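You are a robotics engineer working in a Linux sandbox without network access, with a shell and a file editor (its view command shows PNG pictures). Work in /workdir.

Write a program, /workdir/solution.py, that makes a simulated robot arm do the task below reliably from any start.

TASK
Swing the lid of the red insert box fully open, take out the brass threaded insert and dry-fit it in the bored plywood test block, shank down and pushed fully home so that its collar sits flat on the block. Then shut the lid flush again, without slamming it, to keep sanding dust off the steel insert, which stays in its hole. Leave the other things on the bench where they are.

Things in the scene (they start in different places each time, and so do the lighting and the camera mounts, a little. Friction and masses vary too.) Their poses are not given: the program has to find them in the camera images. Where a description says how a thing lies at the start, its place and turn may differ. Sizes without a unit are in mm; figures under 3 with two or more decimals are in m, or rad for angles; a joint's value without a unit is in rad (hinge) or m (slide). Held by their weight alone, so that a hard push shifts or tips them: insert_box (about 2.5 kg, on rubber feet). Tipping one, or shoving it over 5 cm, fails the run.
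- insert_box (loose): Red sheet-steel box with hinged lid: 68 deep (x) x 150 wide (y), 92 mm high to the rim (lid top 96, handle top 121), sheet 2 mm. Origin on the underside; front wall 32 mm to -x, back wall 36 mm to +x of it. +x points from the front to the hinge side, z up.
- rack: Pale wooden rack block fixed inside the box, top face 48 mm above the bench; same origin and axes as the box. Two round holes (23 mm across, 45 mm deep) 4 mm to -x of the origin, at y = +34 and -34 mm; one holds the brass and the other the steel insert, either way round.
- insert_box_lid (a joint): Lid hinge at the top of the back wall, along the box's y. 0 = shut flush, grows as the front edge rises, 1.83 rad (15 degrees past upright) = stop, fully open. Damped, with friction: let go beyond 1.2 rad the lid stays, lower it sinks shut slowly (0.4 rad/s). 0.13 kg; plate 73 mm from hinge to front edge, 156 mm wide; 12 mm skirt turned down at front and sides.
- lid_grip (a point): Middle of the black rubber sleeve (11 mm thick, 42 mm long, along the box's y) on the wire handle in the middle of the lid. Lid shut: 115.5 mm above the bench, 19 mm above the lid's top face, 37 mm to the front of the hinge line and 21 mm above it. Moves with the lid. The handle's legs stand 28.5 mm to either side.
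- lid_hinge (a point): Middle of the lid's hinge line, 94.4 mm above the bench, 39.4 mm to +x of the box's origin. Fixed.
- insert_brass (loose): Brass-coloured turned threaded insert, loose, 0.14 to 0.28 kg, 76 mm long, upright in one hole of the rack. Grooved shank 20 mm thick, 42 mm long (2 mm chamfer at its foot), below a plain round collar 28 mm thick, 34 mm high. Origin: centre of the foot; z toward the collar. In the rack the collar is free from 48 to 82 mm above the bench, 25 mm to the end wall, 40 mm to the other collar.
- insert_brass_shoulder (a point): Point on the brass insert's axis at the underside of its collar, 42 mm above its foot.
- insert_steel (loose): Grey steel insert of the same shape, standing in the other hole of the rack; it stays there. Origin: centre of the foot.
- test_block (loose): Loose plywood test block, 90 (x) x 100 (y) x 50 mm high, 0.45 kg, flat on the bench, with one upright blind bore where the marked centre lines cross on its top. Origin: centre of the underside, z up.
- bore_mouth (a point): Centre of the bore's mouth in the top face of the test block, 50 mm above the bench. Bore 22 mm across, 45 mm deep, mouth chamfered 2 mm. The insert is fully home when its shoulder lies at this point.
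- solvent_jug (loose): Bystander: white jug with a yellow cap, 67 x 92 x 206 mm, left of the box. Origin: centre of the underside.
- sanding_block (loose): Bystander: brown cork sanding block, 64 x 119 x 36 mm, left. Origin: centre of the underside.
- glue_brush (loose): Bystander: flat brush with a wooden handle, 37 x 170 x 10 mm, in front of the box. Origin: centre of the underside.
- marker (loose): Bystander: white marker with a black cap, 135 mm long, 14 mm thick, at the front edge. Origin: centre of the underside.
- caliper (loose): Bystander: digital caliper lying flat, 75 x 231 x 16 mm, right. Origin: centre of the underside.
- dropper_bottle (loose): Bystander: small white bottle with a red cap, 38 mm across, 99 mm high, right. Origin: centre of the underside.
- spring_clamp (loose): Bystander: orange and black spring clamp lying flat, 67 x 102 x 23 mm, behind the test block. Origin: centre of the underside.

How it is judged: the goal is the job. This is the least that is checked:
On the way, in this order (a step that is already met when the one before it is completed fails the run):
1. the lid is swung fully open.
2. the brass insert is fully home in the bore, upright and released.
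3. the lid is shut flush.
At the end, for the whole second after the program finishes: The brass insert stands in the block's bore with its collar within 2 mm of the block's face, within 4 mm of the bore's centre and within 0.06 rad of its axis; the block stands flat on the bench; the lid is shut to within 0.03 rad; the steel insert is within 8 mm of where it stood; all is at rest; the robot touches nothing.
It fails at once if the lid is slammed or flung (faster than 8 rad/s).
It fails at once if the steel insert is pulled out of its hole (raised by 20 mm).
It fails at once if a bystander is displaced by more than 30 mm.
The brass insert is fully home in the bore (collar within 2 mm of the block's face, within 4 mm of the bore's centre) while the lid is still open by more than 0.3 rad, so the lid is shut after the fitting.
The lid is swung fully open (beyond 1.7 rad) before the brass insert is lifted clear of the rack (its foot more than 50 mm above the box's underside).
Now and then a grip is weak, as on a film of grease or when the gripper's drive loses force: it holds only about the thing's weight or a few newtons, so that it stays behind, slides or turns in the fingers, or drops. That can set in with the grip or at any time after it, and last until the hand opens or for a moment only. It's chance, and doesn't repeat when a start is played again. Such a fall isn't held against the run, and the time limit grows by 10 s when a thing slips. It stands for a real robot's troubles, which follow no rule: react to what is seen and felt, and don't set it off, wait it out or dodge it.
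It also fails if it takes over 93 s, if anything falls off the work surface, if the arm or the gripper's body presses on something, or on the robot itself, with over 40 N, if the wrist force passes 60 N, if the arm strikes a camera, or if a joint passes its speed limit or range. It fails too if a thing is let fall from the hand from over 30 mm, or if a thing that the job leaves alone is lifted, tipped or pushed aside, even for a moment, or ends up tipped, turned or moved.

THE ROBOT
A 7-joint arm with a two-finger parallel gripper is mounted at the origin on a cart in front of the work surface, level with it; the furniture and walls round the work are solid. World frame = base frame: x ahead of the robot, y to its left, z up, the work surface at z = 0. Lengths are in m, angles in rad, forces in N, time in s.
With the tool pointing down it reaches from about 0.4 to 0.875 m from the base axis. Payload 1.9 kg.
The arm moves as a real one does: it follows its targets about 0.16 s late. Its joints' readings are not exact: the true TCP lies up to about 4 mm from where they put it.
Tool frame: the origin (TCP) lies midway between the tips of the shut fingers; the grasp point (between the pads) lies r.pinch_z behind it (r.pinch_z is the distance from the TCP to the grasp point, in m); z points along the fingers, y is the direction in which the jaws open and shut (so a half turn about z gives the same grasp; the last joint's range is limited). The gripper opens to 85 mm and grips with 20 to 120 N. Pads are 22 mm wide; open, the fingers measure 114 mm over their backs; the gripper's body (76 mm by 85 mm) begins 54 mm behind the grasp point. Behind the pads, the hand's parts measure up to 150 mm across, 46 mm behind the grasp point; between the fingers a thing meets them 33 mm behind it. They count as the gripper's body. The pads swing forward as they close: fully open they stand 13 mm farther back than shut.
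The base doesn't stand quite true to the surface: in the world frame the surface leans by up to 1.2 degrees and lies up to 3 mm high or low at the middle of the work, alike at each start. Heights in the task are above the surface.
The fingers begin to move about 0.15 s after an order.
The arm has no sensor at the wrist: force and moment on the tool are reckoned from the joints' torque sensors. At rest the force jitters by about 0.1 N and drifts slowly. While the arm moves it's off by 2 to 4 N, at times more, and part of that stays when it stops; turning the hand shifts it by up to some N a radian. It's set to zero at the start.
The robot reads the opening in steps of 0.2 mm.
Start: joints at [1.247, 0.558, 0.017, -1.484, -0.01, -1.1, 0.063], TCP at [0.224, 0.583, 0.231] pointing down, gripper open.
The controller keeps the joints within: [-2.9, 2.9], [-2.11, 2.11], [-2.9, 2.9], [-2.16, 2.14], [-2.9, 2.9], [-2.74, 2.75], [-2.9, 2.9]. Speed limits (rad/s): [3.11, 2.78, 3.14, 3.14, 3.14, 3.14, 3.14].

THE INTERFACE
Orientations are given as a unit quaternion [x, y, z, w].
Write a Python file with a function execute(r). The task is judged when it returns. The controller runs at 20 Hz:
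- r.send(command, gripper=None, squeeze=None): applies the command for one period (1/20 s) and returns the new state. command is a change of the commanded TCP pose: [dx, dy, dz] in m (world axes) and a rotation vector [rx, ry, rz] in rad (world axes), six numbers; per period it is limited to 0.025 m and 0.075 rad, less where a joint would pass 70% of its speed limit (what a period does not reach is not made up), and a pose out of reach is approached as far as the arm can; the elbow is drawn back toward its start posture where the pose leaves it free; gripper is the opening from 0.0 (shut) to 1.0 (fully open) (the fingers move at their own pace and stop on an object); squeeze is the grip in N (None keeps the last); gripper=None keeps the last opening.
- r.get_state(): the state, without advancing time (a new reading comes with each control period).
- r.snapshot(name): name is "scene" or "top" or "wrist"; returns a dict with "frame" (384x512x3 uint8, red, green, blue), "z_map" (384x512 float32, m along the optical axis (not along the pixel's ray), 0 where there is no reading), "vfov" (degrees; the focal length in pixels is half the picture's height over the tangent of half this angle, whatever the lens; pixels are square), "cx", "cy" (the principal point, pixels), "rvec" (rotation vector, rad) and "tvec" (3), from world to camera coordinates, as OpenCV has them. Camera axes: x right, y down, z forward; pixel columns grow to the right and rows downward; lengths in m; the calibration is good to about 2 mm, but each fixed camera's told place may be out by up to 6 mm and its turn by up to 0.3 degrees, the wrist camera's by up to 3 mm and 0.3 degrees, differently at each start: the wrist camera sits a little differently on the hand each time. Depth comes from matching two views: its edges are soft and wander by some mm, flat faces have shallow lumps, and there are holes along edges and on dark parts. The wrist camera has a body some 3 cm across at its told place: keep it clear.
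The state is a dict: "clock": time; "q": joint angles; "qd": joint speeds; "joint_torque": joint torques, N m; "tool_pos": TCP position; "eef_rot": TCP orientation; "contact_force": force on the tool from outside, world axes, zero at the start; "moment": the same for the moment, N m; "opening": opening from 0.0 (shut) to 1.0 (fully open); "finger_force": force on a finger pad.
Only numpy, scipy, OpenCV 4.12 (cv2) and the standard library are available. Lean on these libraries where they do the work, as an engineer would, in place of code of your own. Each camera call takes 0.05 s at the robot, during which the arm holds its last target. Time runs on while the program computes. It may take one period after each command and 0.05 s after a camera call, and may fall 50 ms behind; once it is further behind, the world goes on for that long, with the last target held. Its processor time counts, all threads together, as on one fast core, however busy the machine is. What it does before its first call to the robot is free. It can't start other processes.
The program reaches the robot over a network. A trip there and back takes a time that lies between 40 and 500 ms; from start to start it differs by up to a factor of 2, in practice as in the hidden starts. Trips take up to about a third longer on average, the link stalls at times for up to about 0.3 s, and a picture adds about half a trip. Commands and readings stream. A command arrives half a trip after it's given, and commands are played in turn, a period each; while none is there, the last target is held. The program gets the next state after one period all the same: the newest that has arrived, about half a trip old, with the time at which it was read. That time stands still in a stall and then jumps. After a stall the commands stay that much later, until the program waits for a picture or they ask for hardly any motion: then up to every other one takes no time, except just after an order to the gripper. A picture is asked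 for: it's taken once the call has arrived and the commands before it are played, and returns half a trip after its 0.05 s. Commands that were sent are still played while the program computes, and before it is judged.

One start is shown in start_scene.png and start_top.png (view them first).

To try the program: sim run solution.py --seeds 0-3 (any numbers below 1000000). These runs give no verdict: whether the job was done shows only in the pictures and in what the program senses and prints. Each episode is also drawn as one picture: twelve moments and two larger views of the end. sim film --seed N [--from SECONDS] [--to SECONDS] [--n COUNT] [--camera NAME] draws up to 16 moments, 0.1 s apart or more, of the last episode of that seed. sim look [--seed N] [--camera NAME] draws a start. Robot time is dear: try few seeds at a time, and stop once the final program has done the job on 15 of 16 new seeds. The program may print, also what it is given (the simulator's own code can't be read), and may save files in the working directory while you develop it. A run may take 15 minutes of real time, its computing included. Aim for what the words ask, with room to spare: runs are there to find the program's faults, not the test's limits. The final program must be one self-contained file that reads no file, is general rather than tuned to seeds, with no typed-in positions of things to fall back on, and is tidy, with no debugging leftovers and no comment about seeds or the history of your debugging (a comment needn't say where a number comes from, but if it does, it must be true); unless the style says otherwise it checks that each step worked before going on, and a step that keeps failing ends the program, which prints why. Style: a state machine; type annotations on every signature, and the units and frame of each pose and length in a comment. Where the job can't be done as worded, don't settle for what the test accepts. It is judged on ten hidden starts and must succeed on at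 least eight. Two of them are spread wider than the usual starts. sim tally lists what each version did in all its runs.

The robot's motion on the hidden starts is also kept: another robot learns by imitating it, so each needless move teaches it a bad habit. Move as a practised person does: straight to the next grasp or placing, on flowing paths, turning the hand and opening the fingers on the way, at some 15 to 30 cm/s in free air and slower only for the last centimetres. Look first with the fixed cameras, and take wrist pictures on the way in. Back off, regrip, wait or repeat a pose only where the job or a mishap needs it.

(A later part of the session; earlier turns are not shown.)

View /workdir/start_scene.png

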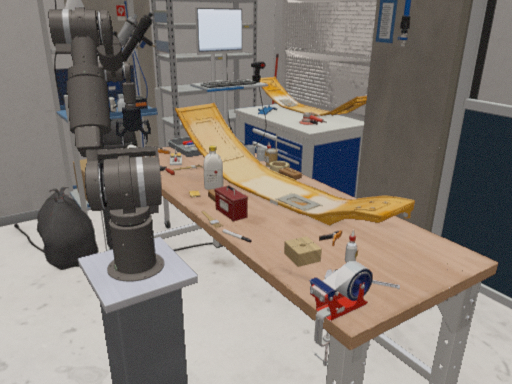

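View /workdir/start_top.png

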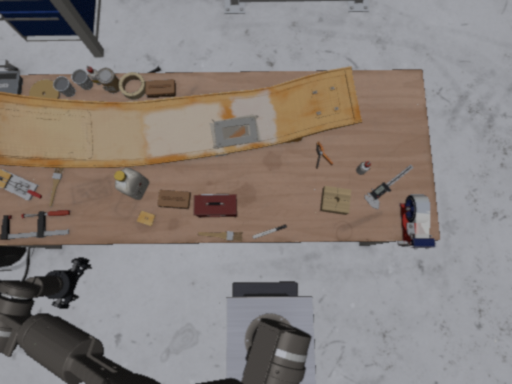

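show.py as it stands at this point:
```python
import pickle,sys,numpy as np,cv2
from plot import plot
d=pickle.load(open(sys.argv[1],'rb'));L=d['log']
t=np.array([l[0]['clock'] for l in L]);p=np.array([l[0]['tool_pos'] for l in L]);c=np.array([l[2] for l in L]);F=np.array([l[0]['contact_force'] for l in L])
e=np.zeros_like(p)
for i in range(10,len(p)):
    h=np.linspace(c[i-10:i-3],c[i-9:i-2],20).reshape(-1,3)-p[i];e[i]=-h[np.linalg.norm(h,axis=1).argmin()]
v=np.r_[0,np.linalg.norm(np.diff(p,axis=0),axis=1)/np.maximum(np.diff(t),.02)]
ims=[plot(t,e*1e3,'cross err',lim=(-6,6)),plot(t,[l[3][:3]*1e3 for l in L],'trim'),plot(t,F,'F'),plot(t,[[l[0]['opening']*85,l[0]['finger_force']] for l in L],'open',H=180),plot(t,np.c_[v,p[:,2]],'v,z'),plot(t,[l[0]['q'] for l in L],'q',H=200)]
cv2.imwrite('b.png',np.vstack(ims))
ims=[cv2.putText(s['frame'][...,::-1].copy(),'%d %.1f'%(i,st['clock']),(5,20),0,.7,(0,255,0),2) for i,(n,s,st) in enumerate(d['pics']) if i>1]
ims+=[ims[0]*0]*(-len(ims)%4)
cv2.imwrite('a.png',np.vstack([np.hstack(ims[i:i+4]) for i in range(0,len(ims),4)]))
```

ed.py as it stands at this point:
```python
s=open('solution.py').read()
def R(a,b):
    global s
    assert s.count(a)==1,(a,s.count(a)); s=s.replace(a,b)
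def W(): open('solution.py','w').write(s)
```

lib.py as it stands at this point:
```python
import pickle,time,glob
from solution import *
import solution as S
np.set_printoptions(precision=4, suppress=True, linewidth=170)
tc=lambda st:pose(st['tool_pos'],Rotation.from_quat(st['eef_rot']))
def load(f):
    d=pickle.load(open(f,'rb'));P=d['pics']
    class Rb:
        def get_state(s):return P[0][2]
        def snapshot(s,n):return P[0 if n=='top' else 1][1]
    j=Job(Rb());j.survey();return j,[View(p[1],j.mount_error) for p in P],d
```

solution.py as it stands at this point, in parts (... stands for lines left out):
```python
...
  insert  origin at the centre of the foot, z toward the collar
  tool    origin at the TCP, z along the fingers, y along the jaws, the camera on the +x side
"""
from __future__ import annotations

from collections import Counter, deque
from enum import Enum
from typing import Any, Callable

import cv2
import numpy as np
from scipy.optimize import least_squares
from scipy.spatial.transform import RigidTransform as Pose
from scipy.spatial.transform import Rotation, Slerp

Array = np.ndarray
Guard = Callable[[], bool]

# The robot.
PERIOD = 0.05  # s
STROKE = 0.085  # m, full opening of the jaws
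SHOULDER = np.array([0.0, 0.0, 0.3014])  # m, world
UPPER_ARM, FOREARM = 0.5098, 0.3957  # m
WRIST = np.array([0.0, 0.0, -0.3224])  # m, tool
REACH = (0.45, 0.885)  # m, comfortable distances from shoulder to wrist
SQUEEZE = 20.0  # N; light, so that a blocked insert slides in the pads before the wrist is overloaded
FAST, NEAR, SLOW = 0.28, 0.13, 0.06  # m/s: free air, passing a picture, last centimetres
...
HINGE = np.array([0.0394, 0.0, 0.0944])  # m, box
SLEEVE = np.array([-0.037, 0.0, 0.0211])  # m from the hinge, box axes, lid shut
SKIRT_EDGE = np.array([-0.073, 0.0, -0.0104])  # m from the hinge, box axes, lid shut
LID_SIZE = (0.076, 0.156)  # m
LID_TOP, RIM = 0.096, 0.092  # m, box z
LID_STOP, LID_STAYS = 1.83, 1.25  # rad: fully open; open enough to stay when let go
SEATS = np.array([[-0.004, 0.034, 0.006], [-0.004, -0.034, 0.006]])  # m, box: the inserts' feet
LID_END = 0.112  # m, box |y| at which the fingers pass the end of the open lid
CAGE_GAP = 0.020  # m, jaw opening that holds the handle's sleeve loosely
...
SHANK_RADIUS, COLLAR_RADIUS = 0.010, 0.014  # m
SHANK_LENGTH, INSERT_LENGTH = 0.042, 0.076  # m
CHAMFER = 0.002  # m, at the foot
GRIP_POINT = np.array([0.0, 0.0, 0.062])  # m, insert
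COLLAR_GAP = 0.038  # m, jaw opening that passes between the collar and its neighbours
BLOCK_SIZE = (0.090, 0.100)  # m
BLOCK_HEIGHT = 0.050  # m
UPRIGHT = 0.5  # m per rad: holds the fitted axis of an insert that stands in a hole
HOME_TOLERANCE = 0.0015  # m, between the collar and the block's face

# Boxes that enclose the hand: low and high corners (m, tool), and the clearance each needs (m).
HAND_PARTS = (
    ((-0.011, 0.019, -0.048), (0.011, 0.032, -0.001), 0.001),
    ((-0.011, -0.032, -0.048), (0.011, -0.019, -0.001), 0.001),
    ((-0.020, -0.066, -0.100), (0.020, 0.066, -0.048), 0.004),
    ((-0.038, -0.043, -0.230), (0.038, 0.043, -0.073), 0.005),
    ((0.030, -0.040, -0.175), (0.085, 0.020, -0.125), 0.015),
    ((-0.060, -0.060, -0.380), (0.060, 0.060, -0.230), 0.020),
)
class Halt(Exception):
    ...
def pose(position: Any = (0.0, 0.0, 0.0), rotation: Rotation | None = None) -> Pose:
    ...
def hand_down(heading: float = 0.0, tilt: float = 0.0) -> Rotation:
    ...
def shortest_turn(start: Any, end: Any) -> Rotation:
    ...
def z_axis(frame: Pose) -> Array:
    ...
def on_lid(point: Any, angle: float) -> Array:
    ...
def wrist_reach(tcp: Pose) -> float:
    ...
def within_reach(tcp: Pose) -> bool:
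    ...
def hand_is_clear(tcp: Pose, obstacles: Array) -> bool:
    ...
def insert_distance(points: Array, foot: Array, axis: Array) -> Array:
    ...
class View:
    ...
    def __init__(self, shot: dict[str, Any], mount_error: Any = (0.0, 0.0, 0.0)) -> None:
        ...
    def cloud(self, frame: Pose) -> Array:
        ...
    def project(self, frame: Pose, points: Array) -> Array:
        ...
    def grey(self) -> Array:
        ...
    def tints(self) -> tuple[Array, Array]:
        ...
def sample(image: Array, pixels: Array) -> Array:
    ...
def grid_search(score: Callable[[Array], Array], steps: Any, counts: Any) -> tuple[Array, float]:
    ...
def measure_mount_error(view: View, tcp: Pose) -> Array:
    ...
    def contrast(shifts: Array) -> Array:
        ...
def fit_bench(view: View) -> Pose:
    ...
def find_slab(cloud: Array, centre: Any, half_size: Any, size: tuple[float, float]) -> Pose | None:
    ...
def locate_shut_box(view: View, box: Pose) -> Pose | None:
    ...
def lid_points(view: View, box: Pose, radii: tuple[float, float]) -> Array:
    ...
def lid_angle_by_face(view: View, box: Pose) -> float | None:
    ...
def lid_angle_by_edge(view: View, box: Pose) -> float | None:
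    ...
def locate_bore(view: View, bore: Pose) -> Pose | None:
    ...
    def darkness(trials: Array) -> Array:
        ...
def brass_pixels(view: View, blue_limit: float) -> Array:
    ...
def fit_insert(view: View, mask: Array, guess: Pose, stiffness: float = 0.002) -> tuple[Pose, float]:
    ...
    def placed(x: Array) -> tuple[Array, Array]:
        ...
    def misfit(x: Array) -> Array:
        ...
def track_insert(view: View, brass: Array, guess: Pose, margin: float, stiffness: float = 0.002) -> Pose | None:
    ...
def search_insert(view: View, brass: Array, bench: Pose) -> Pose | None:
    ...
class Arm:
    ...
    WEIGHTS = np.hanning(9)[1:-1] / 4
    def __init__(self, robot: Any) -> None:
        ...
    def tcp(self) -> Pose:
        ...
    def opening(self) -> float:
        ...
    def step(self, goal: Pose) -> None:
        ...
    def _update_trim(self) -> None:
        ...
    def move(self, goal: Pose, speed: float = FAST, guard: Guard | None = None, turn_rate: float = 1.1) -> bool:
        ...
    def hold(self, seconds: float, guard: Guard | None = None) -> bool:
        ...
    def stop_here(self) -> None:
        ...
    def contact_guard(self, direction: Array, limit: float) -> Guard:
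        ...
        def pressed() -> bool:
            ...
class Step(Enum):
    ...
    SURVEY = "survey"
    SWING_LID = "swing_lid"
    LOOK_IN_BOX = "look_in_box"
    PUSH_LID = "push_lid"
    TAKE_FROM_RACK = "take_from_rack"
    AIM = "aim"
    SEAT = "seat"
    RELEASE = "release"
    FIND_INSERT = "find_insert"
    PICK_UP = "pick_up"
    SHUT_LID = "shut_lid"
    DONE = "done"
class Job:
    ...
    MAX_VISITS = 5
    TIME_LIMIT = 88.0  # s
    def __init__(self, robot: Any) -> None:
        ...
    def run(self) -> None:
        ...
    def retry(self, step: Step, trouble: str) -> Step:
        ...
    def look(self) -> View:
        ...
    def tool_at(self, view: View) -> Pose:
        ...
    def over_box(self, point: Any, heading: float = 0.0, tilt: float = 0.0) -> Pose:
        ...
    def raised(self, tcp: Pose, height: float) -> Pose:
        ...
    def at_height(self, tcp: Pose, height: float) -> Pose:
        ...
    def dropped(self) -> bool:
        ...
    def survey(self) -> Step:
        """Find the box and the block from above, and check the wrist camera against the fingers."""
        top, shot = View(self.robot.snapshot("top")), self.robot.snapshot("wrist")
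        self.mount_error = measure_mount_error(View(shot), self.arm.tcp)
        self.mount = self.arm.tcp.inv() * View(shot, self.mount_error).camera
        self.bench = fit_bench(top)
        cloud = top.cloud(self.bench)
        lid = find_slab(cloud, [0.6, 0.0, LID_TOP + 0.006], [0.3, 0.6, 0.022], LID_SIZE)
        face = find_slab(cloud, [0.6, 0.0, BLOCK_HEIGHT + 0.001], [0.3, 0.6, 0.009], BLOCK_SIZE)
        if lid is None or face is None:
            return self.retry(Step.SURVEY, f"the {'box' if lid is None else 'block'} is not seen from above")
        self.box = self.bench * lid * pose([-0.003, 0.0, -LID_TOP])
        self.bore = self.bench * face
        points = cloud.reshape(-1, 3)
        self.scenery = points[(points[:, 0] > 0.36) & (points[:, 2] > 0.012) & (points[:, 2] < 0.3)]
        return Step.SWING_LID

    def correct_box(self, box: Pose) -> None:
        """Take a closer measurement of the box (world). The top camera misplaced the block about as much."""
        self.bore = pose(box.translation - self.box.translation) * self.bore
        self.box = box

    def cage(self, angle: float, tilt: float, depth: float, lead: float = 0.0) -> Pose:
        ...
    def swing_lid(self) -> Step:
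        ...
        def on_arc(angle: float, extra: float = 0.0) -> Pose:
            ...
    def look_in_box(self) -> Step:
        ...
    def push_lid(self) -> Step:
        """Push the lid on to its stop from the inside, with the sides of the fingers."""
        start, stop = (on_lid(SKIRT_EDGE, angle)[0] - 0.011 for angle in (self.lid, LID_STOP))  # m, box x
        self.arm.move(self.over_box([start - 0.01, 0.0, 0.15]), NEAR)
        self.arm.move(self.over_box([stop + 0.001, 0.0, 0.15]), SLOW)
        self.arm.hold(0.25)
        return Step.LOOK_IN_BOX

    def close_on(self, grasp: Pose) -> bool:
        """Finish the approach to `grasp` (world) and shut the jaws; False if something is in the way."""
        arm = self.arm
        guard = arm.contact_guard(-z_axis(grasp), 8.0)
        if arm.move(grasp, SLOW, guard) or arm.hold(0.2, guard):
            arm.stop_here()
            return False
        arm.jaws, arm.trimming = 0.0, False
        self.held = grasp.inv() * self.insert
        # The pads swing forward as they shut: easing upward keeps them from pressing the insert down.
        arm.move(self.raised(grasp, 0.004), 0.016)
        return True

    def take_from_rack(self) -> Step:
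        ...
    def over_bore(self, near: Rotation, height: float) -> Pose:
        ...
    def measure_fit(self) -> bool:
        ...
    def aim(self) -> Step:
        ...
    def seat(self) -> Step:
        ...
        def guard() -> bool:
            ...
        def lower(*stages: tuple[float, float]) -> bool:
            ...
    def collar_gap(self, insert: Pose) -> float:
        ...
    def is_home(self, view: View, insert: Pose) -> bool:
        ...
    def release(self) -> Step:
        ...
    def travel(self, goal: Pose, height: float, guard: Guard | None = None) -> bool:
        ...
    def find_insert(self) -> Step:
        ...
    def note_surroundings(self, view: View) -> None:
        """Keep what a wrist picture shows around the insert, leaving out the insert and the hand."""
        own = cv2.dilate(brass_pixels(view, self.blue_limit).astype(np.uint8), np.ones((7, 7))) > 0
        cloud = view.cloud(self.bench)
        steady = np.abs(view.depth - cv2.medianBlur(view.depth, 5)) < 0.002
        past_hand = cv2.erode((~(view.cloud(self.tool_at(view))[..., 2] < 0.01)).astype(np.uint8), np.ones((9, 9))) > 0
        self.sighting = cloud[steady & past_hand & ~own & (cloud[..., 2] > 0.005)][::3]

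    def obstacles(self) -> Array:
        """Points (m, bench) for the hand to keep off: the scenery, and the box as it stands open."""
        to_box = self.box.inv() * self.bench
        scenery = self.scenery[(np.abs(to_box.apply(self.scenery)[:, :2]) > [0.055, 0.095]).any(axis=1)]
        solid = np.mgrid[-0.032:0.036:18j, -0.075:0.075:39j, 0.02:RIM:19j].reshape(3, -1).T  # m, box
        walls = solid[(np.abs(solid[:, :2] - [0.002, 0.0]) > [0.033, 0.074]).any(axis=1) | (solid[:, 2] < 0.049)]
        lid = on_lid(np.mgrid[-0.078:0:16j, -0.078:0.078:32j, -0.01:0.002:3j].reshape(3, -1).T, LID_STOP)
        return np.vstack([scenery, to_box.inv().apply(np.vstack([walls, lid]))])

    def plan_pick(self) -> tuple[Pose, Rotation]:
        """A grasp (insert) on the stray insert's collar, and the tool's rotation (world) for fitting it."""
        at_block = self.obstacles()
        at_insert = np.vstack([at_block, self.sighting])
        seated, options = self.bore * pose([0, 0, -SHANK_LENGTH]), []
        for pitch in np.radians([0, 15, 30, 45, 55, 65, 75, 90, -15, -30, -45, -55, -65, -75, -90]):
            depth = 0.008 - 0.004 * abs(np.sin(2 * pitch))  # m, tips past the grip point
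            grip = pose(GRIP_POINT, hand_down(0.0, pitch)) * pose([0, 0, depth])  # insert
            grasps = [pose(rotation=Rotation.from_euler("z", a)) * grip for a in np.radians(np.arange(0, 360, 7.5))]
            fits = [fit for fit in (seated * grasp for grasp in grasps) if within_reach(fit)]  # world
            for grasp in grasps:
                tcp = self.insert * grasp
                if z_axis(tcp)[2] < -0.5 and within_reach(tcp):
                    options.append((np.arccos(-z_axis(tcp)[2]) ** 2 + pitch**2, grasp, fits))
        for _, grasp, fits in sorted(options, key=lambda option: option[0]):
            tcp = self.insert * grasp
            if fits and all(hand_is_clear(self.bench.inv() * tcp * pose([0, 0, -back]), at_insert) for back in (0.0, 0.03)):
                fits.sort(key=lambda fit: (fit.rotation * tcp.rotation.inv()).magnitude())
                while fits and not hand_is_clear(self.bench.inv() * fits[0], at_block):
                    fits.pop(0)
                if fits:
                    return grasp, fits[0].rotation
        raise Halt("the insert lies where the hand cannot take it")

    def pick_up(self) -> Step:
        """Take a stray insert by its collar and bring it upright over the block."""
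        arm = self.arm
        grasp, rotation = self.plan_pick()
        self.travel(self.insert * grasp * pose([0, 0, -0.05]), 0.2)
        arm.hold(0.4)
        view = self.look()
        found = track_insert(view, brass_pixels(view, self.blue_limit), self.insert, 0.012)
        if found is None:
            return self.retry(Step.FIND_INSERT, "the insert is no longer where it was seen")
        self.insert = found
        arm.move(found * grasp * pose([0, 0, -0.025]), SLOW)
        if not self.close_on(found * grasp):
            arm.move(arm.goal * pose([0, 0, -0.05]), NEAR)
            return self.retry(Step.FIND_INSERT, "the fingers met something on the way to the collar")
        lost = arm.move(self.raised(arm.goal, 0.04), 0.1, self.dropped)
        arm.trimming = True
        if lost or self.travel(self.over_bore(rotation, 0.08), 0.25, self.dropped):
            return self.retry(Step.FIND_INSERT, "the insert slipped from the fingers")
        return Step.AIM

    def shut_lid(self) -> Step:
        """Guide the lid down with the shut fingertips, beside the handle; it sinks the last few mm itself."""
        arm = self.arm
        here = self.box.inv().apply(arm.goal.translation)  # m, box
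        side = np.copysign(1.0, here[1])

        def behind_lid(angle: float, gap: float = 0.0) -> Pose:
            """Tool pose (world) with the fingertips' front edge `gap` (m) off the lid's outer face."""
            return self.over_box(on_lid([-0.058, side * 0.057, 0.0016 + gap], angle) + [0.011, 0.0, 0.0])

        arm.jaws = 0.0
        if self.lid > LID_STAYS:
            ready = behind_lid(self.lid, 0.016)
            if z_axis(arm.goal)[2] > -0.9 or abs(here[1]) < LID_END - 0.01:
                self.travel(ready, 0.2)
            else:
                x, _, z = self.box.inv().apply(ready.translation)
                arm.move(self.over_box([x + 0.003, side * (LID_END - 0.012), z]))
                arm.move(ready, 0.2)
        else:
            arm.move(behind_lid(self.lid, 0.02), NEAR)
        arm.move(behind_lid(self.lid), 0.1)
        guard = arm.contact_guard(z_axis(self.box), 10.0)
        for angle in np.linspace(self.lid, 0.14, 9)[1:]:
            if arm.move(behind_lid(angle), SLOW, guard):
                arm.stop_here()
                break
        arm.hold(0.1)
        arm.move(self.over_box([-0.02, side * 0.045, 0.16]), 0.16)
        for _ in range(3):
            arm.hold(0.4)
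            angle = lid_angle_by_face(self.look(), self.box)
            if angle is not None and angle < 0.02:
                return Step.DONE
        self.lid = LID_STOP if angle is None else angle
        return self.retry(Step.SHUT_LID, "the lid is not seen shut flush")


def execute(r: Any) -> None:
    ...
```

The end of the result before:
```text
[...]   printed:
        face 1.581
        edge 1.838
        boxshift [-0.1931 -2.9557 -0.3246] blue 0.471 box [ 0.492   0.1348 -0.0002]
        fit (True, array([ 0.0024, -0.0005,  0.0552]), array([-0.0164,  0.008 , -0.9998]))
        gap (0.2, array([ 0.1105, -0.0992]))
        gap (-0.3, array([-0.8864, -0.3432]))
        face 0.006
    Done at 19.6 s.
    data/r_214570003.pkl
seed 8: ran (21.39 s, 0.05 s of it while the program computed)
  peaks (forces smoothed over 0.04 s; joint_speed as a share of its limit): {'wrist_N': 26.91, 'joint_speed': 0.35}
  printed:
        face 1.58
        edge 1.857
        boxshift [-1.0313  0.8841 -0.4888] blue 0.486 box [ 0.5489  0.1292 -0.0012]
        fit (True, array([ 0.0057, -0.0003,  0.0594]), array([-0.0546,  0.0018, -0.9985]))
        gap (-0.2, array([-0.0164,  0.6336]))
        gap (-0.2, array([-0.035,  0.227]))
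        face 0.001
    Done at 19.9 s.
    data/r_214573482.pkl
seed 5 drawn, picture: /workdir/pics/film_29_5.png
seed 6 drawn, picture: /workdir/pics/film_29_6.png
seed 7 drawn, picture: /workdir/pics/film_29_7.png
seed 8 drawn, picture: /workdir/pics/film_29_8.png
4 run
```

```bash
cd /workdir; python3 show.py data/r_214573482.pkl; cp b.png c.png; python3 show.py data/r_214595191.pkl
```

View /workdir/a.png

View /workdir/b.png

View /workdir/c.png

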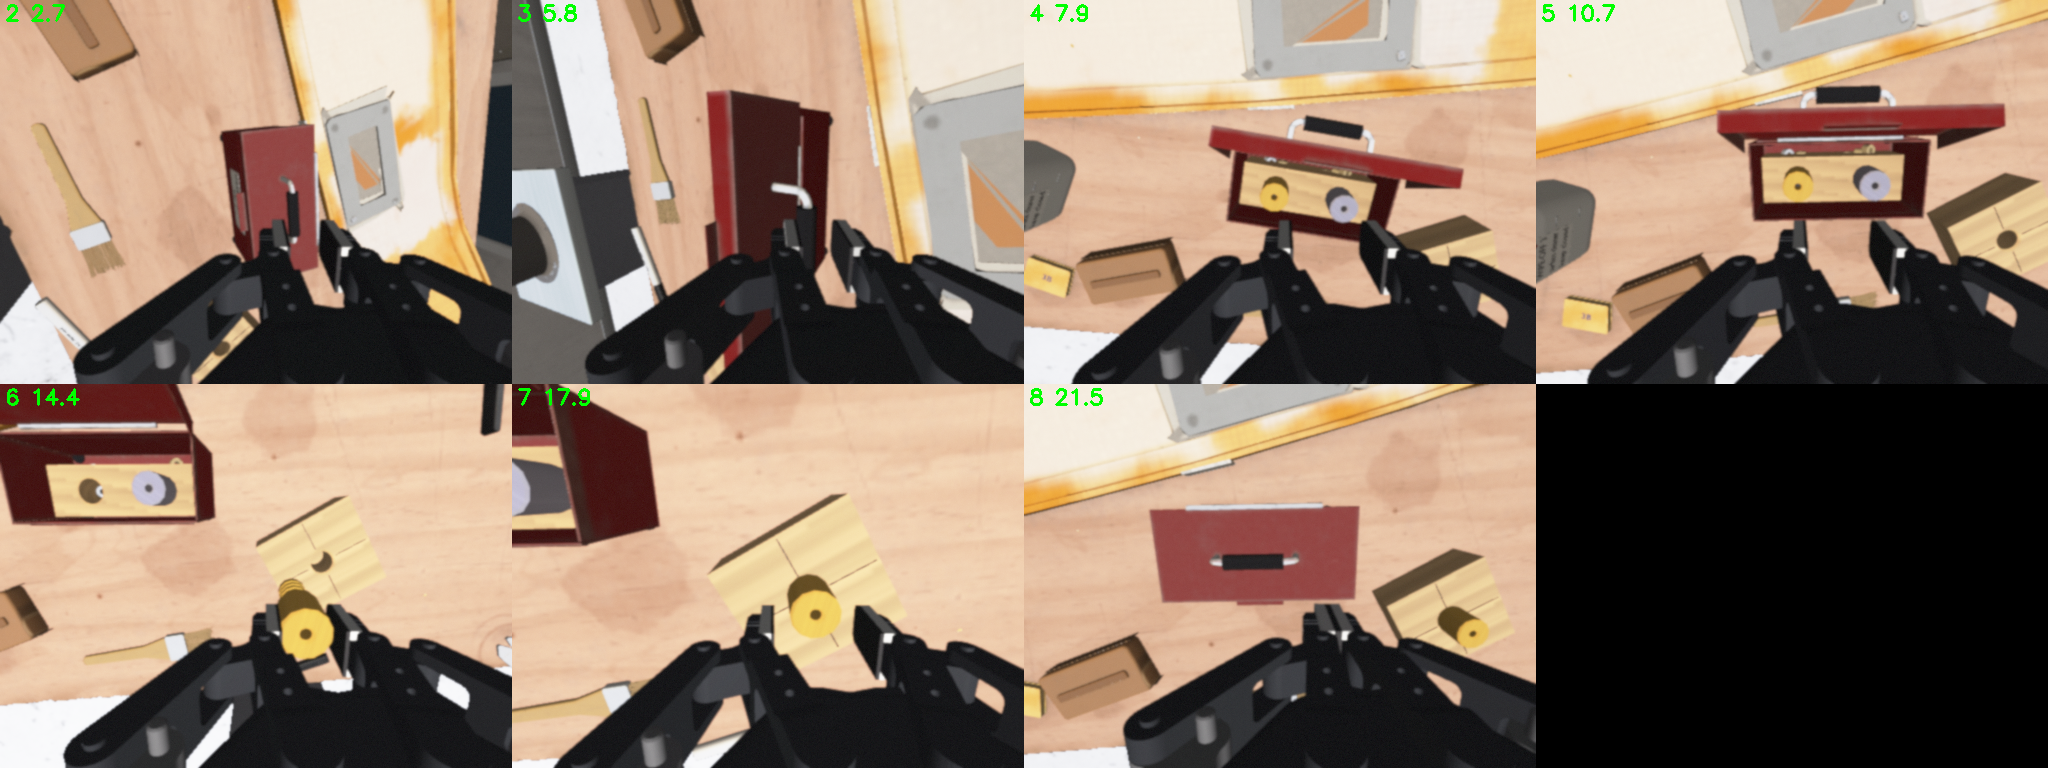

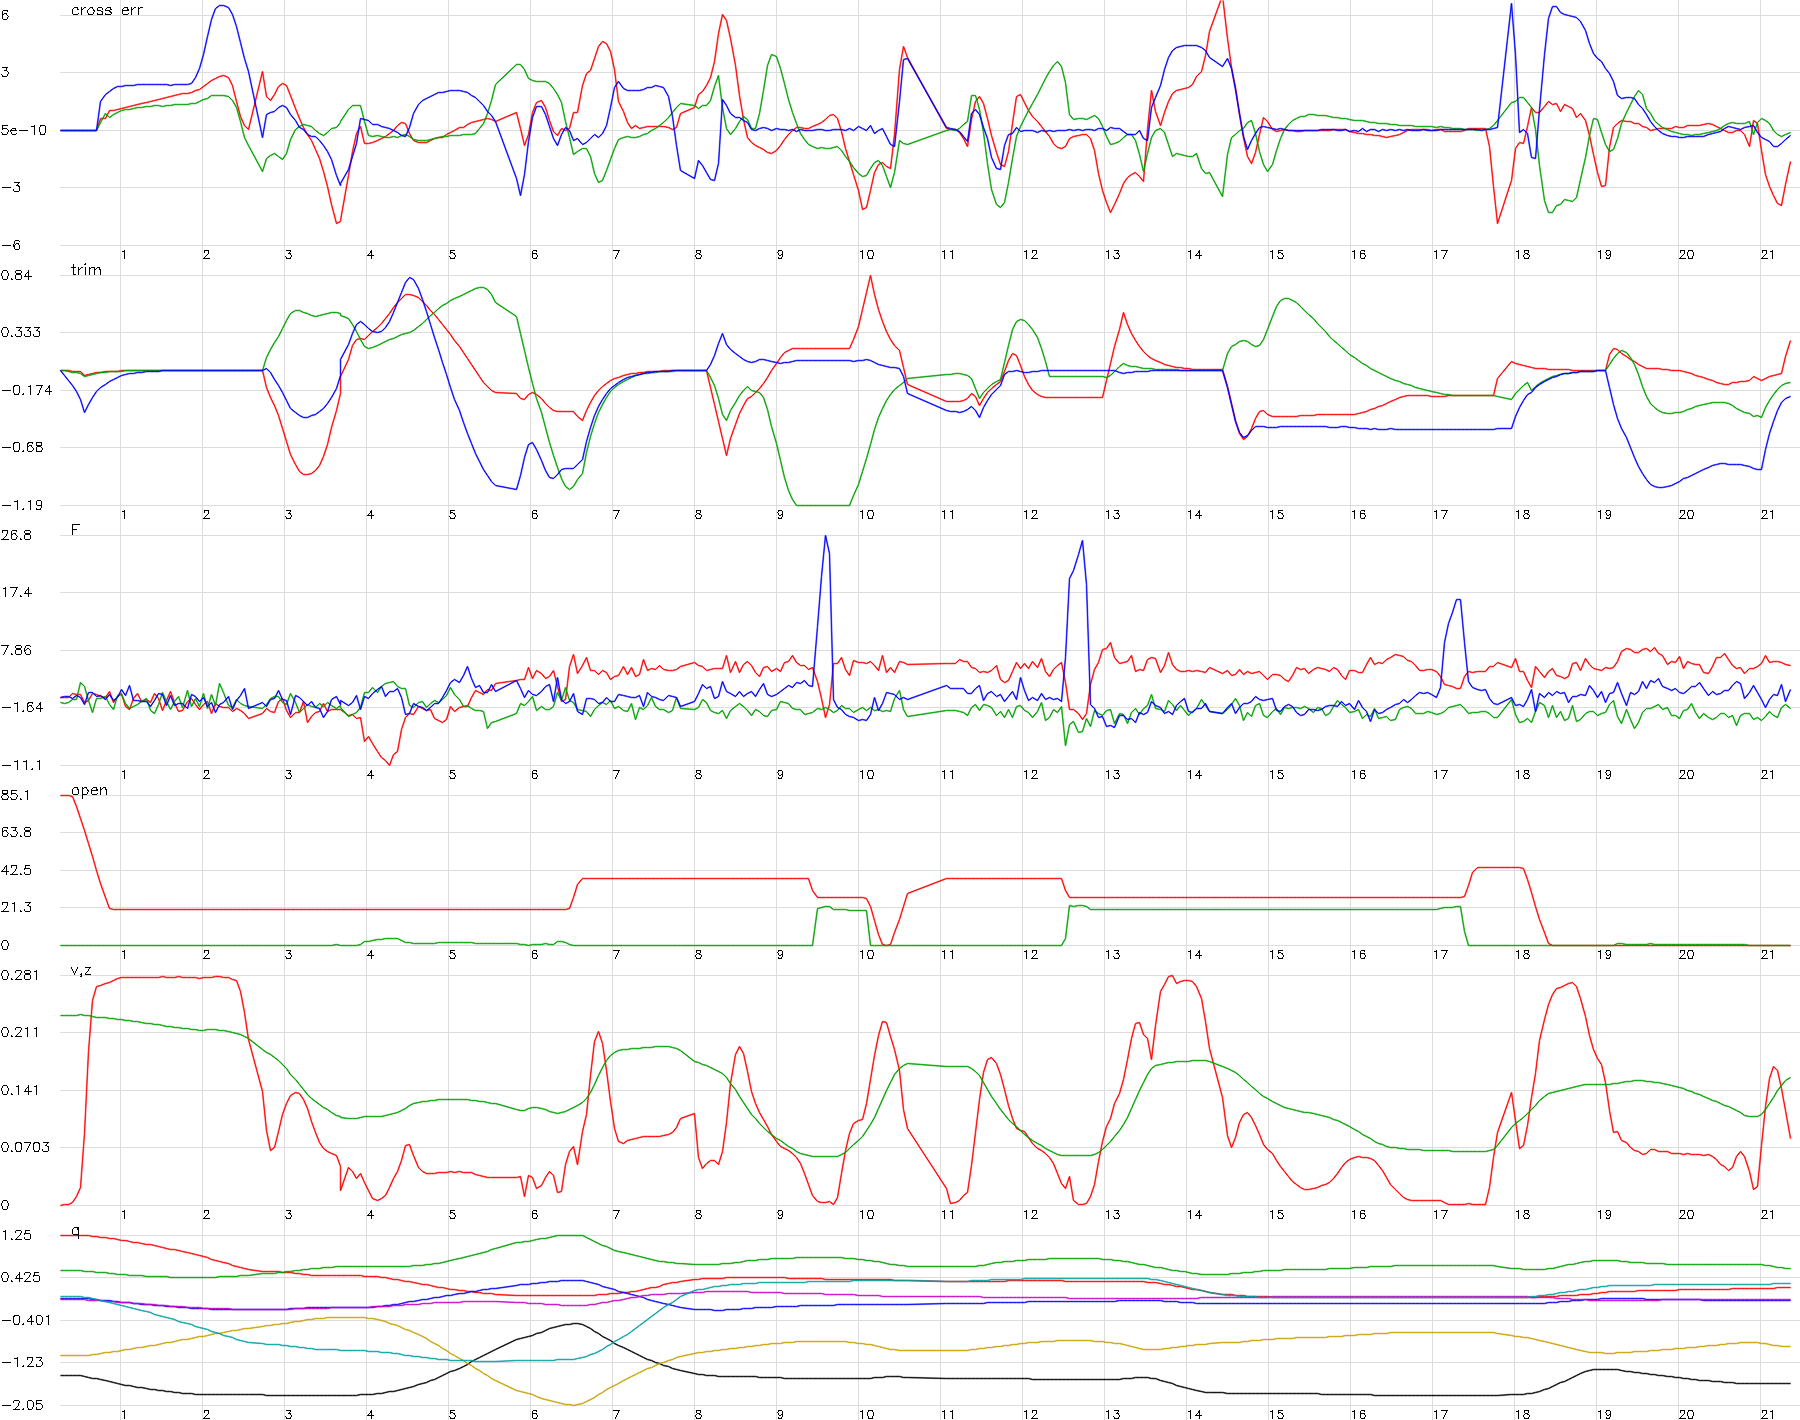

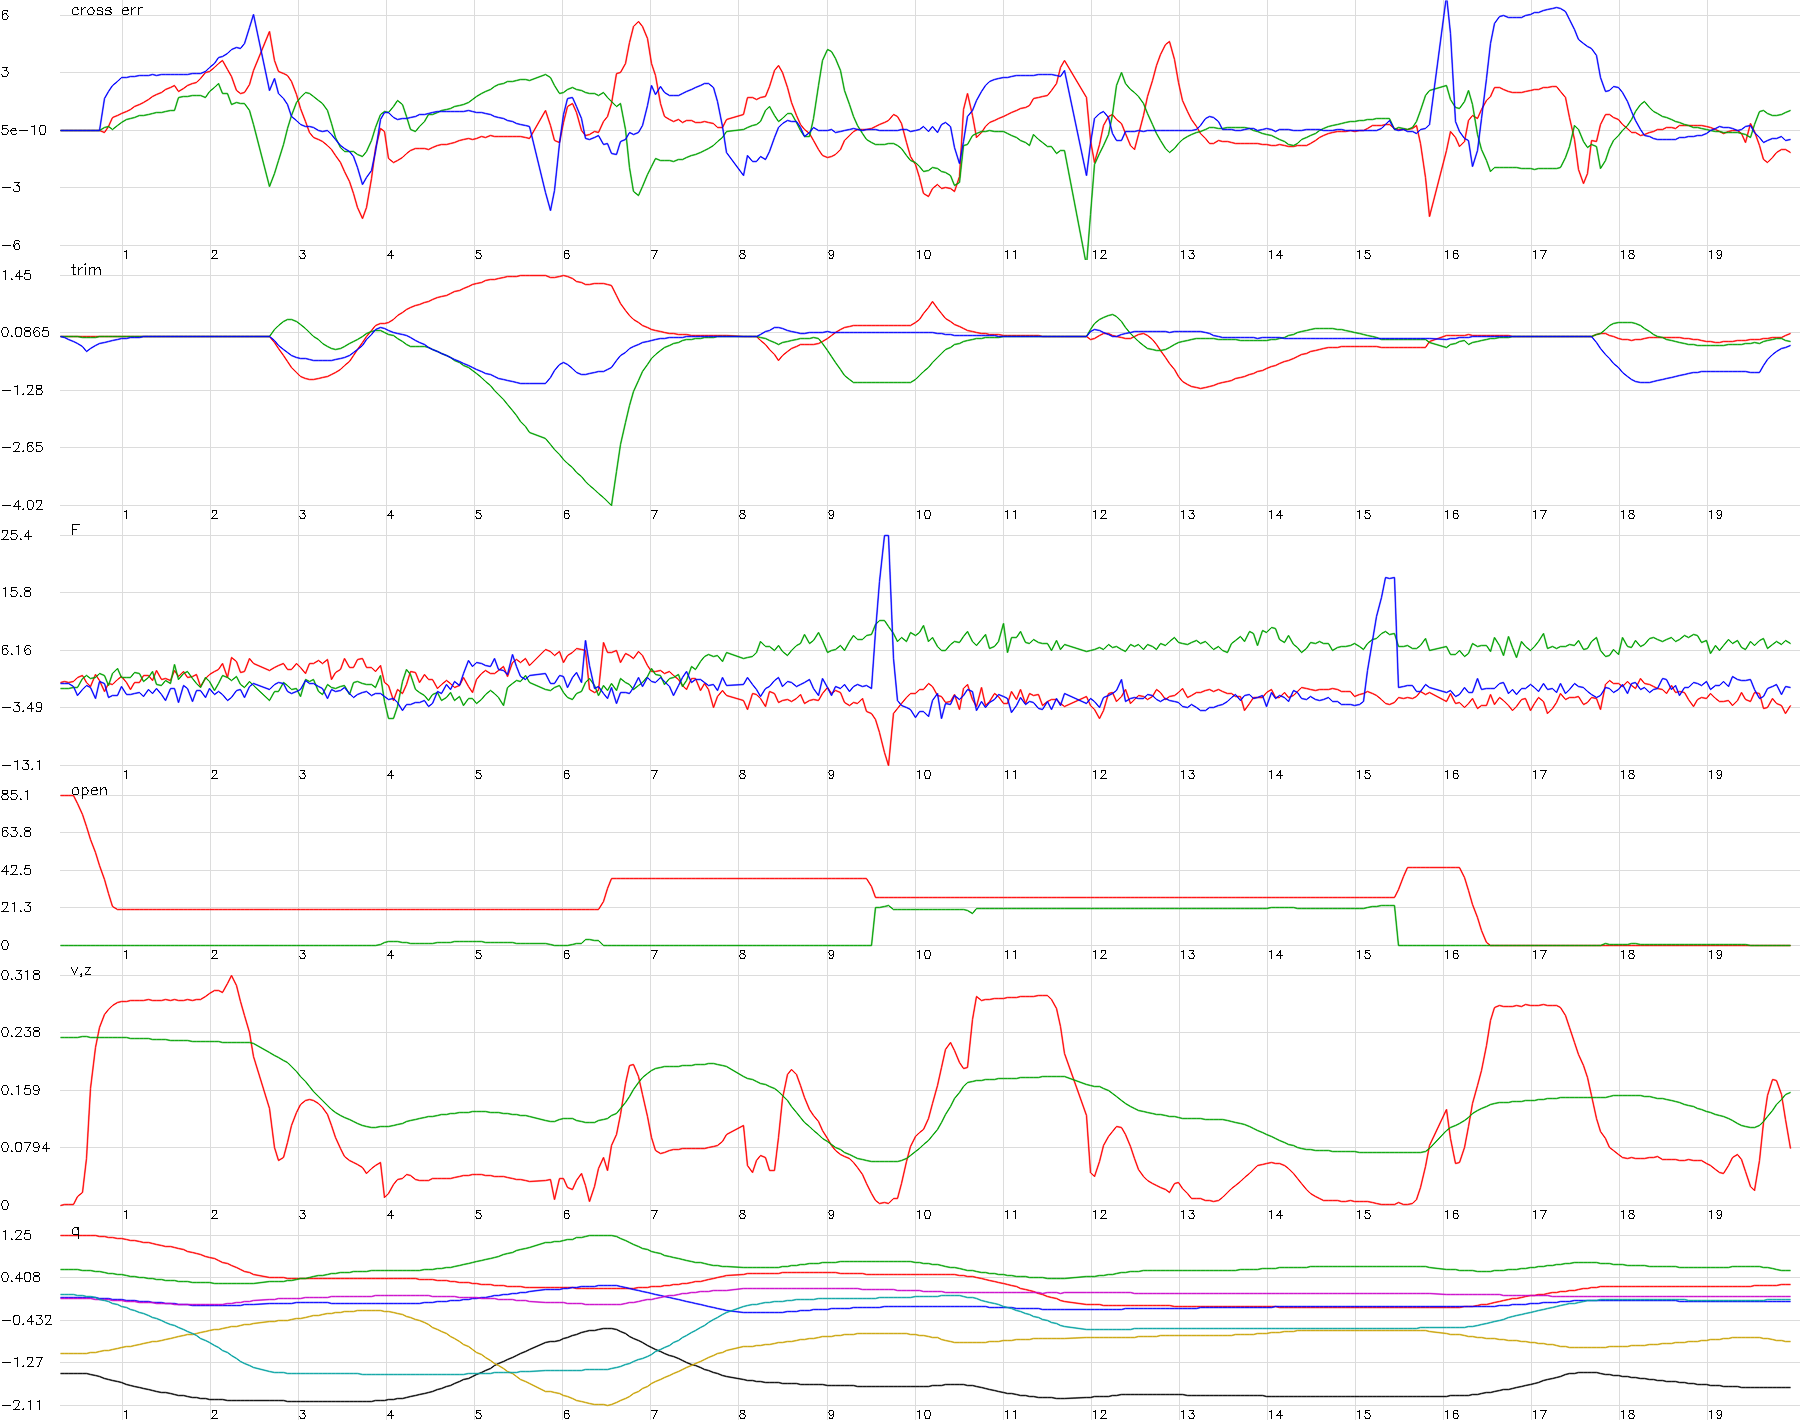

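```bash
cd /workdir; python3 - <<'E'
from ed import *
R("0.011, 0.007, 0.005  #","0.010, 0.007, 0.005  #")
R('''        arm.move(self.raised(grasp, 0.052), 0.16)
        arm.move(self.raised(grasp, 0.025), 0.1)
''','''        # The arm overshoots a sideways move that ends abruptly, so the last mm of it are spread over the descent.
        inward = np.sign((grasp.inv() * self.box).translation[1])  # tool y, toward the middle of the box
        arm.move(grasp * pose([0, 0.005 * inward, -0.056]), 0.16)
        arm.move(grasp * pose([0, 0.0015 * inward, -0.025]), 0.1)
''')
W()
E
cat > drop.sh <<'E'
#!/bin/bash
# usage: drop.sh seed delay
cat solution.py wrap.txt > drop_$1.py; cat >> drop_$1.py <<X
_T={'t':None}
def _hook(s,c,g,sq):
    st=s.r.get_state()
    if _T['t'] is None and st['finger_force']>15: _T['t']=st['clock']
    if _T['t'] is not None and $2<st['clock']-_T['t']<$2+0.25: g=0.40
    return c,g,sq
Job.plan_pick=_tr('plan', Job.plan_pick, lambda x,j:('ins',j.insert.translation,z_axis(j.insert),'tool z',z_axis(j.insert*x[0]),'fit z',x[1].apply([0,0,1])))
X
sim run drop_$1.py --seeds $1; rm drop_$1.py
E
chmod +x drop.sh; ./drop.sh 7 1.3 >o1 & ./drop.sh 6 0.8 >o2 & ./drop.sh 4 2.0 > o3 & wait; cat o1 o2 o3
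```

```text
seed 7: ran (14.82 s, 0.52 s of it while the program computed)
  peaks (forces smoothed over 0.04 s; joint_speed as a share of its limit): {'wrist_N': 20.4, 'joint_speed': 0.38}
  printed:
        face 1.583
        edge 1.838
        boxshift [-0.1928 -2.9732 -0.3641] blue 0.471 box [ 0.492   0.1348 -0.0003]
    11.3 s: the insert slipped from the fingers; on to FIND_INSERT.
        gap (-68.8, array([-25.1873,  70.4184]))
    Stopped: the insert lies where the hand cannot take it.
    data/r_214654785.pkl
seed 7 drawn, picture: /workdir/pics/film_31_7.png
1 run
seed 6: ran (13.87 s, 0.61 s of it while the program computed)
  peaks (forces smoothed over 0.04 s; joint_speed as a share of its limit): {'wrist_N': 24.14, 'joint_speed': 0.37}
  printed:
        face 1.517
        edge 1.839
        boxshift [ 1.2378 -3.7716 -0.2277] blue 0.467 box [ 0.5853  0.2151 -0.0015]
    10.6 s: the insert slipped from the fingers; on to FIND_INSERT.
        gap (22.7, array([184.2187, 248.805 ]))
    Stopped: the insert lies where the hand cannot take it.
    data/r_214653860.pkl
seed 6 drawn, picture: /workdir/pics/film_32_6.png
1 run
seed 4: ran (18.34 s, 0.12 s of it while the program computed)
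  peaks (forces smoothed over 0.04 s; joint_speed as a share of its limit): {'wrist_N': 25.22, 'joint_speed': 0.37}
  printed:
        face 1.579
        edge 1.826
        boxshift [ 1.6501 -1.0553 -0.294 ] blue 0.464 box [ 0.5965  0.0129 -0.0008]
        fit (True, array([ 0.0021, -0.0009,  0.0548]), array([-0.0109,  0.0095, -0.9999]))
    12.9 s: the insert slipped from the fingers; on to FIND_INSERT.
        gap (0.0, array([-0.8663,  0.1924]))
        face 0.002
    Done at 16.9 s.
    data/r_214657917.pkl
seed 4 drawn, picture: /workdir/pics/film_30_4.png
1 run
```

```bash
cd /workdir; python3 - <<'E'
from lib import *
ims=[]
for f in('214654785','214653860','214657917'):
    j,V,d=load('data/r_%s.pkl'%f);print(len(V));ims+=[v.rgb[...,::-1] for v in V[-2:]]
cv2.imwrite('a.png',np.hstack([np.vstack(ims[i:i+2]) for i in(0,2,4)]))
E
```

View /workdir/a.png

```text
7
7
8
```

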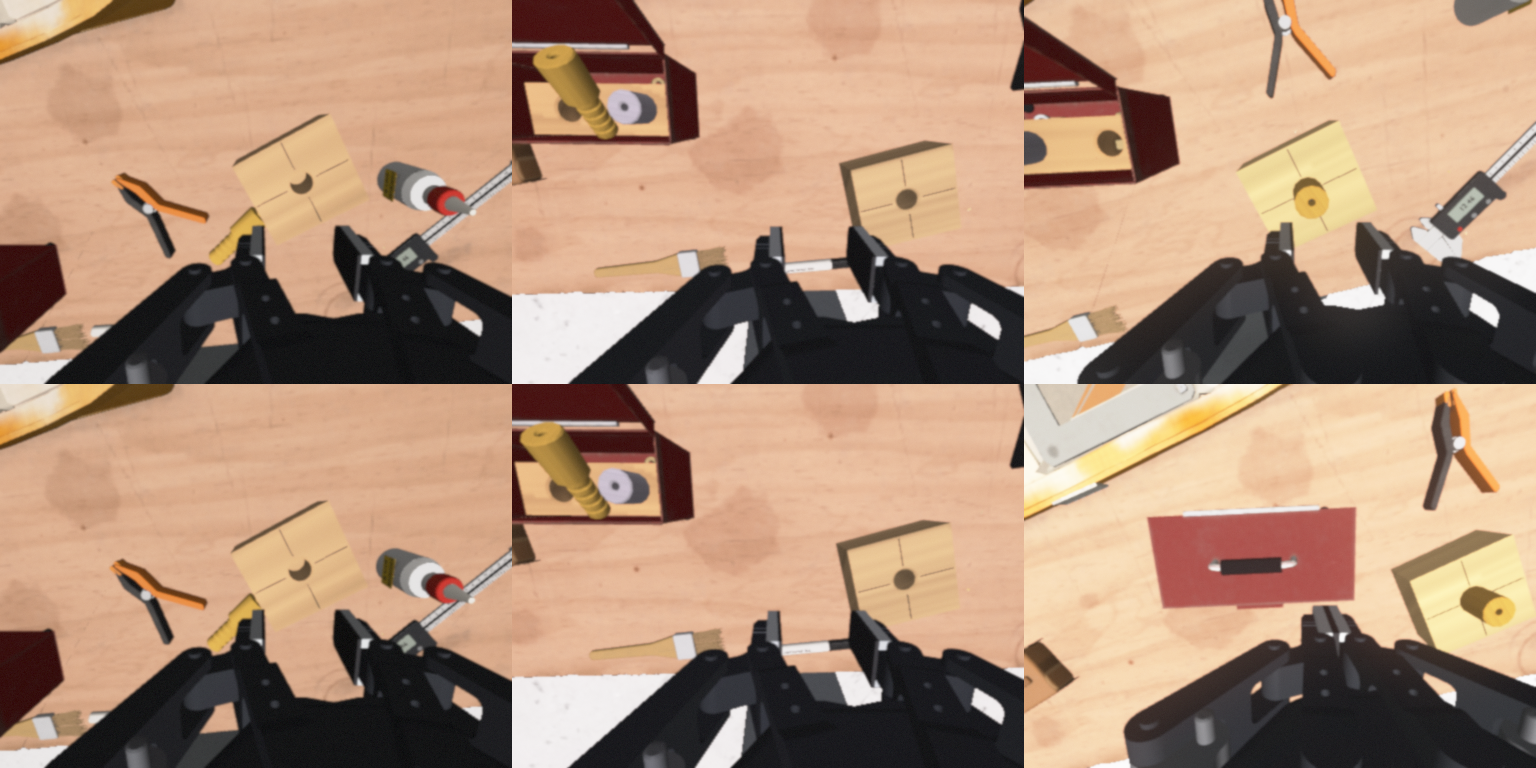

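```bash
cd /workdir; python3 - <<'E'
from ed import *
import ed
s=ed.s
a=s.index("    def obstacles(self)");b=s.index("    def shut_lid(self)")
new='''    def obstacles(self) -> Array:
        """Points (m, bench) for the hand to keep off: the bystanders, the block, and the open box."""
        solid = np.mgrid[-0.032:0.036:18j, -0.075:0.075:39j, 0.02:RIM:19j].reshape(3, -1).T  # m, box
        walls = solid[(np.abs(solid[:, :2] - [0.002, 0.0]) > [0.033, 0.074]).any(axis=1) | (solid[:, 2] < 0.049)]
        lid = on_lid(np.mgrid[-0.078:0:20j, -0.078:0.078:40j, -0.01:0.002:3j].reshape(3, -1).T, LID_STOP)  # m, box
        block = np.mgrid[-0.048:0.048:21j, -0.048:0.048:21j, -0.04:0:9j].reshape(3, -1).T  # m, bore
        known = np.vstack([self.box.apply(np.vstack([walls, lid])), self.bore.apply(block)])  # m, world
        tall = self.scenery[self.scenery[:, 2] > 0.012]
        others = KDTree(self.bench.inv().apply(known)[:, :2]).query(tall[:, :2])[0] > 0.02
        return np.vstack([tall[others], self.bench.inv().apply(known)])

    def fitting_poses(self, grasp: Pose) -> list[Pose]:
        """Tool poses (world) at which an insert held at `grasp` (insert) is home in the bore."""
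        return [self.bore * pose([0, 0, -SHANK_LENGTH], turn) * grasp for turn in TURNS[::2]]

    def resting_poses(self, grasp: Pose, spot: Array) -> list[Pose]:
        """Tool poses (world) that lay it on `spot` (m, bench), collar away from the base or to the side."""
        upright = Rotation.align_vectors([[1, 0, 0], [0, 0, 1]], [[0, 0, 1], -z_axis(grasp) * [1, 1, 0]], [np.inf, 1])[0]
        headings = np.arctan2(spot[1], spot[0]) + np.radians([0, 40, -40, 80, -80])
        return [self.bench * pose(spot, Rotation.from_euler("z", heading) * upright) * pose(-GRIP_POINT) * grasp
                for heading in headings]

    def plan_pick(self) -> tuple[Pose, Pose, bool]:
        """A clear grasp (insert) on a stray insert, the tool's goal (world), and whether that is the bore.

        If no grasp lets the hand fit the insert, the goal is a free spot from which to take it afresh.
        """
        standing = self.obstacles()
        around = np.vstack([standing, self.sighting])
        spots = np.mgrid[0.47:0.56:10j, -0.35:0.35:71j, 0:1].reshape(3, -1).T + [0, 0, COLLAR_RADIUS + 0.003]  # m, bench
        room = KDTree(np.vstack([self.scenery, around])[:, :2]).query(spots[:, :2] + [0.02, 0.0])[0]
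        spot = spots[np.argmax(np.minimum(room, 0.12) - 0.05 * np.abs(spots[:, 1] - self.bore.translation[1]))]

        # Grip height on the axis (m, insert) and the hand's pitch away from the axis (degrees).
        for direct, grips in ((True, product((0.062, 0.068, 0.054), (0, 15, 30, 45, 55))),
                              (False, [*product((0.062, 0.068, 0.054), (45, 60, 75, 90, 105)), (0.026, 90), (0.026, 105)])):
            options = []
            for (height, degrees), sign in product(grips, (1, -1)):
                pitch = sign * np.radians(degrees)
                grip = pose([0, 0, height], hand_down(0.0, pitch)) * pose([0, 0, 0.007 - 0.003 * abs(np.sin(2 * pitch))])
                leans = np.arccos(-(self.insert.rotation * TURNS).apply(z_axis(grip))[:, 2])
                cost = leans**2 + direct * pitch**2 + 30 * abs(height - GRIP_POINT[2])
                options += [(cost[i], pose(rotation=TURNS[i]) * grip) for i in np.flatnonzero(leans < 1.0)]
            for _, grasp in sorted(options, key=lambda option: option[0]):
                tcp = self.insert * grasp
                way_in = [tcp, tcp * pose([0, 0, -0.025]), tcp * pose([0, 0, -0.05]), self.raised(tcp, 0.03)]
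                if not all(within_reach(p) and hand_is_clear(self.bench.inv() * p, around) for p in way_in):
                    continue
                goals = self.fitting_poses(grasp) if direct else self.resting_poses(grasp, spot)
                for goal in sorted(goals, key=lambda goal: (goal.rotation * tcp.rotation.inv()).magnitude()):
                    if within_reach(goal) and hand_is_clear(self.bench.inv() * goal, standing):
                        return grasp, goal, direct
        raise Halt("the insert lies where the hand cannot take it")

    def pick_up(self) -> Step:
        """Take a stray insert, and bring it upright over the block or lay it where it is easier to take."""
        arm = self.arm
        grasp, goal, direct = self.plan_pick()
        self.travel(self.insert * grasp * pose([0, 0, -0.05]), 0.2)
        arm.hold(0.5)
        view = self.look()
        found = track_insert(view, brass_pixels(view, self.blue_limit), self.insert, 0.012)
        if found is None:
            return self.retry(Step.FIND_INSERT, "the insert is no longer where it was seen")
        self.insert = found
        arm.move(found * grasp * pose([0, 0, -0.02]), SLOW)
        if not self.close_on(found * grasp, 0.02):
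            arm.move(arm.goal * pose([0, 0, -0.05]), NEAR)
            return self.retry(Step.FIND_INSERT, "the fingers met something on the way to the insert")
        lost = arm.move(self.raised(arm.goal, 0.04), 0.1, self.dropped)
        arm.trimming = True
        if lost or self.travel(self.raised(goal, 0.11 if direct else 0.03), 0.25, self.dropped):
            return self.retry(Step.FIND_INSERT, "the insert slipped from the fingers")
        if direct:
            return Step.AIM
        arm.hold(0.3)
        if arm.move(goal, 0.02, arm.contact_guard(z_axis(self.bench), 6.0)):
            arm.stop_here()
        arm.hold(0.3)
        arm.jaws = COLLAR_GAP
        arm.hold(0.3)
        arm.move(arm.goal * pose([0, 0, -0.07]), NEAR)
        return self.retry(Step.FIND_INSERT, "the insert had to be laid down for a better grasp")

'''
ed.s=s[:a]+new+s[b:]
R("from typing import","from itertools import product\nfrom typing import")
R("from scipy.spatial.transform import RigidTransform","from scipy.spatial import KDTree\nfrom scipy.spatial.transform import RigidTransform")
R("# Boxes that enclose",'''TURNS = Rotation.from_euler("z", np.arange(0, 360, 7.5), degrees=True)  # about the insert's axis

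# Boxes that enclose''')
R("def close_on(self, grasp: Pose) -> bool:","def close_on(self, grasp: Pose, speed: float = SLOW) -> bool:")
R("Finish the approach to `grasp` (world) and shut","Finish the approach to `grasp` (world) at `speed` (m/s) and shut")
R("arm.move(grasp, SLOW, guard)","arm.move(grasp, speed, guard)")
R('''        points = cloud.reshape(-1, 3)
        self.scenery = points[(points[:, 0] > 0.36) & (points[:, 2] > 0.012) & (points[:, 2] < 0.3)]
''','''        height = cv2.medianBlur(np.nan_to_num(cloud[..., 2]), 3)
        self.scenery = cloud[(cloud[..., 0] > 0.36) & (cloud[..., 0] < 1.05) & (height > 0.006) & (cloud[..., 2] < 0.3)]
''')
R('''misplaced the block about as much."""
''','''misplaced the rest about as much."""
        self.scenery[:, :2] += (box.translation - self.box.translation)[:2]
''')
W()
E
cat >> lib.py <<'E'
class End(Exception):pass
def replay(f,until='plan_pick'):
    d=pickle.load(open(f,'rb'));P=iter(d['pics']);L=iter(d['log'])
    class Rb:
        def get_state(s):return d['pics'][0][2]
        def snapshot(s,n):return next(P)[1]
        def send(s,*a,**k):
            try:s.l=next(L)[0]
            except StopIteration:pass
            return s.l
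    j=Job(Rb())
    def stop(*a):raise End
    setattr(j,until,stop)
    try:j.run()
    except End:pass
    delattr(j,until);return j
E
cat > t6.py <<'E'
from lib import *
for f in('214654785','214653860'):
    j=replay('data/r_%s.pkl'%f);print(j.insert.translation,z_axis(j.insert),(j.box.inv()*j.insert).translation,len(j.sighting),len(j.scenery));t=time.time()
    try:g,goal,di=j.plan_pick();print(di,g.translation,z_axis(g),z_axis(j.insert*g),goal.translation,z_axis(goal))
    except Halt as e:print(e)
    print(time.time()-t)
E
python3 t6.py
```

```text
11.3 s: the insert slipped from the fingers; on to FIND_INSERT.
[ 0.4854 -0.1289  0.0157] [ 0.6257 -0.7794  0.0331] [ 0.0223 -0.2631  0.011 ] 7665 30214
False [ 0.0049 -0.0049  0.062 ] [ 0.7071 -0.7071 -0.    ] [ 0.0165 -0.0292 -0.9994] [ 0.4701 -0.0099  0.013 ] [-0.0125 -0.0166 -0.9998]
0.28751254081726074
10.6 s: the insert slipped from the fingers; on to FIND_INSERT.
[0.5629 0.212  0.0533] [ 0.7345 -0.0092  0.6786] [-0.0231 -0.0044  0.0543] 9497 29835
False [ 0.0038 -0.      0.0518] [ 0.866 -0.    -0.5  ] [ 0.2203 -0.0071 -0.9754] [0.55   0.059  0.0149] [-0.5099 -0.0652 -0.8578]
1.6421818733215332
```

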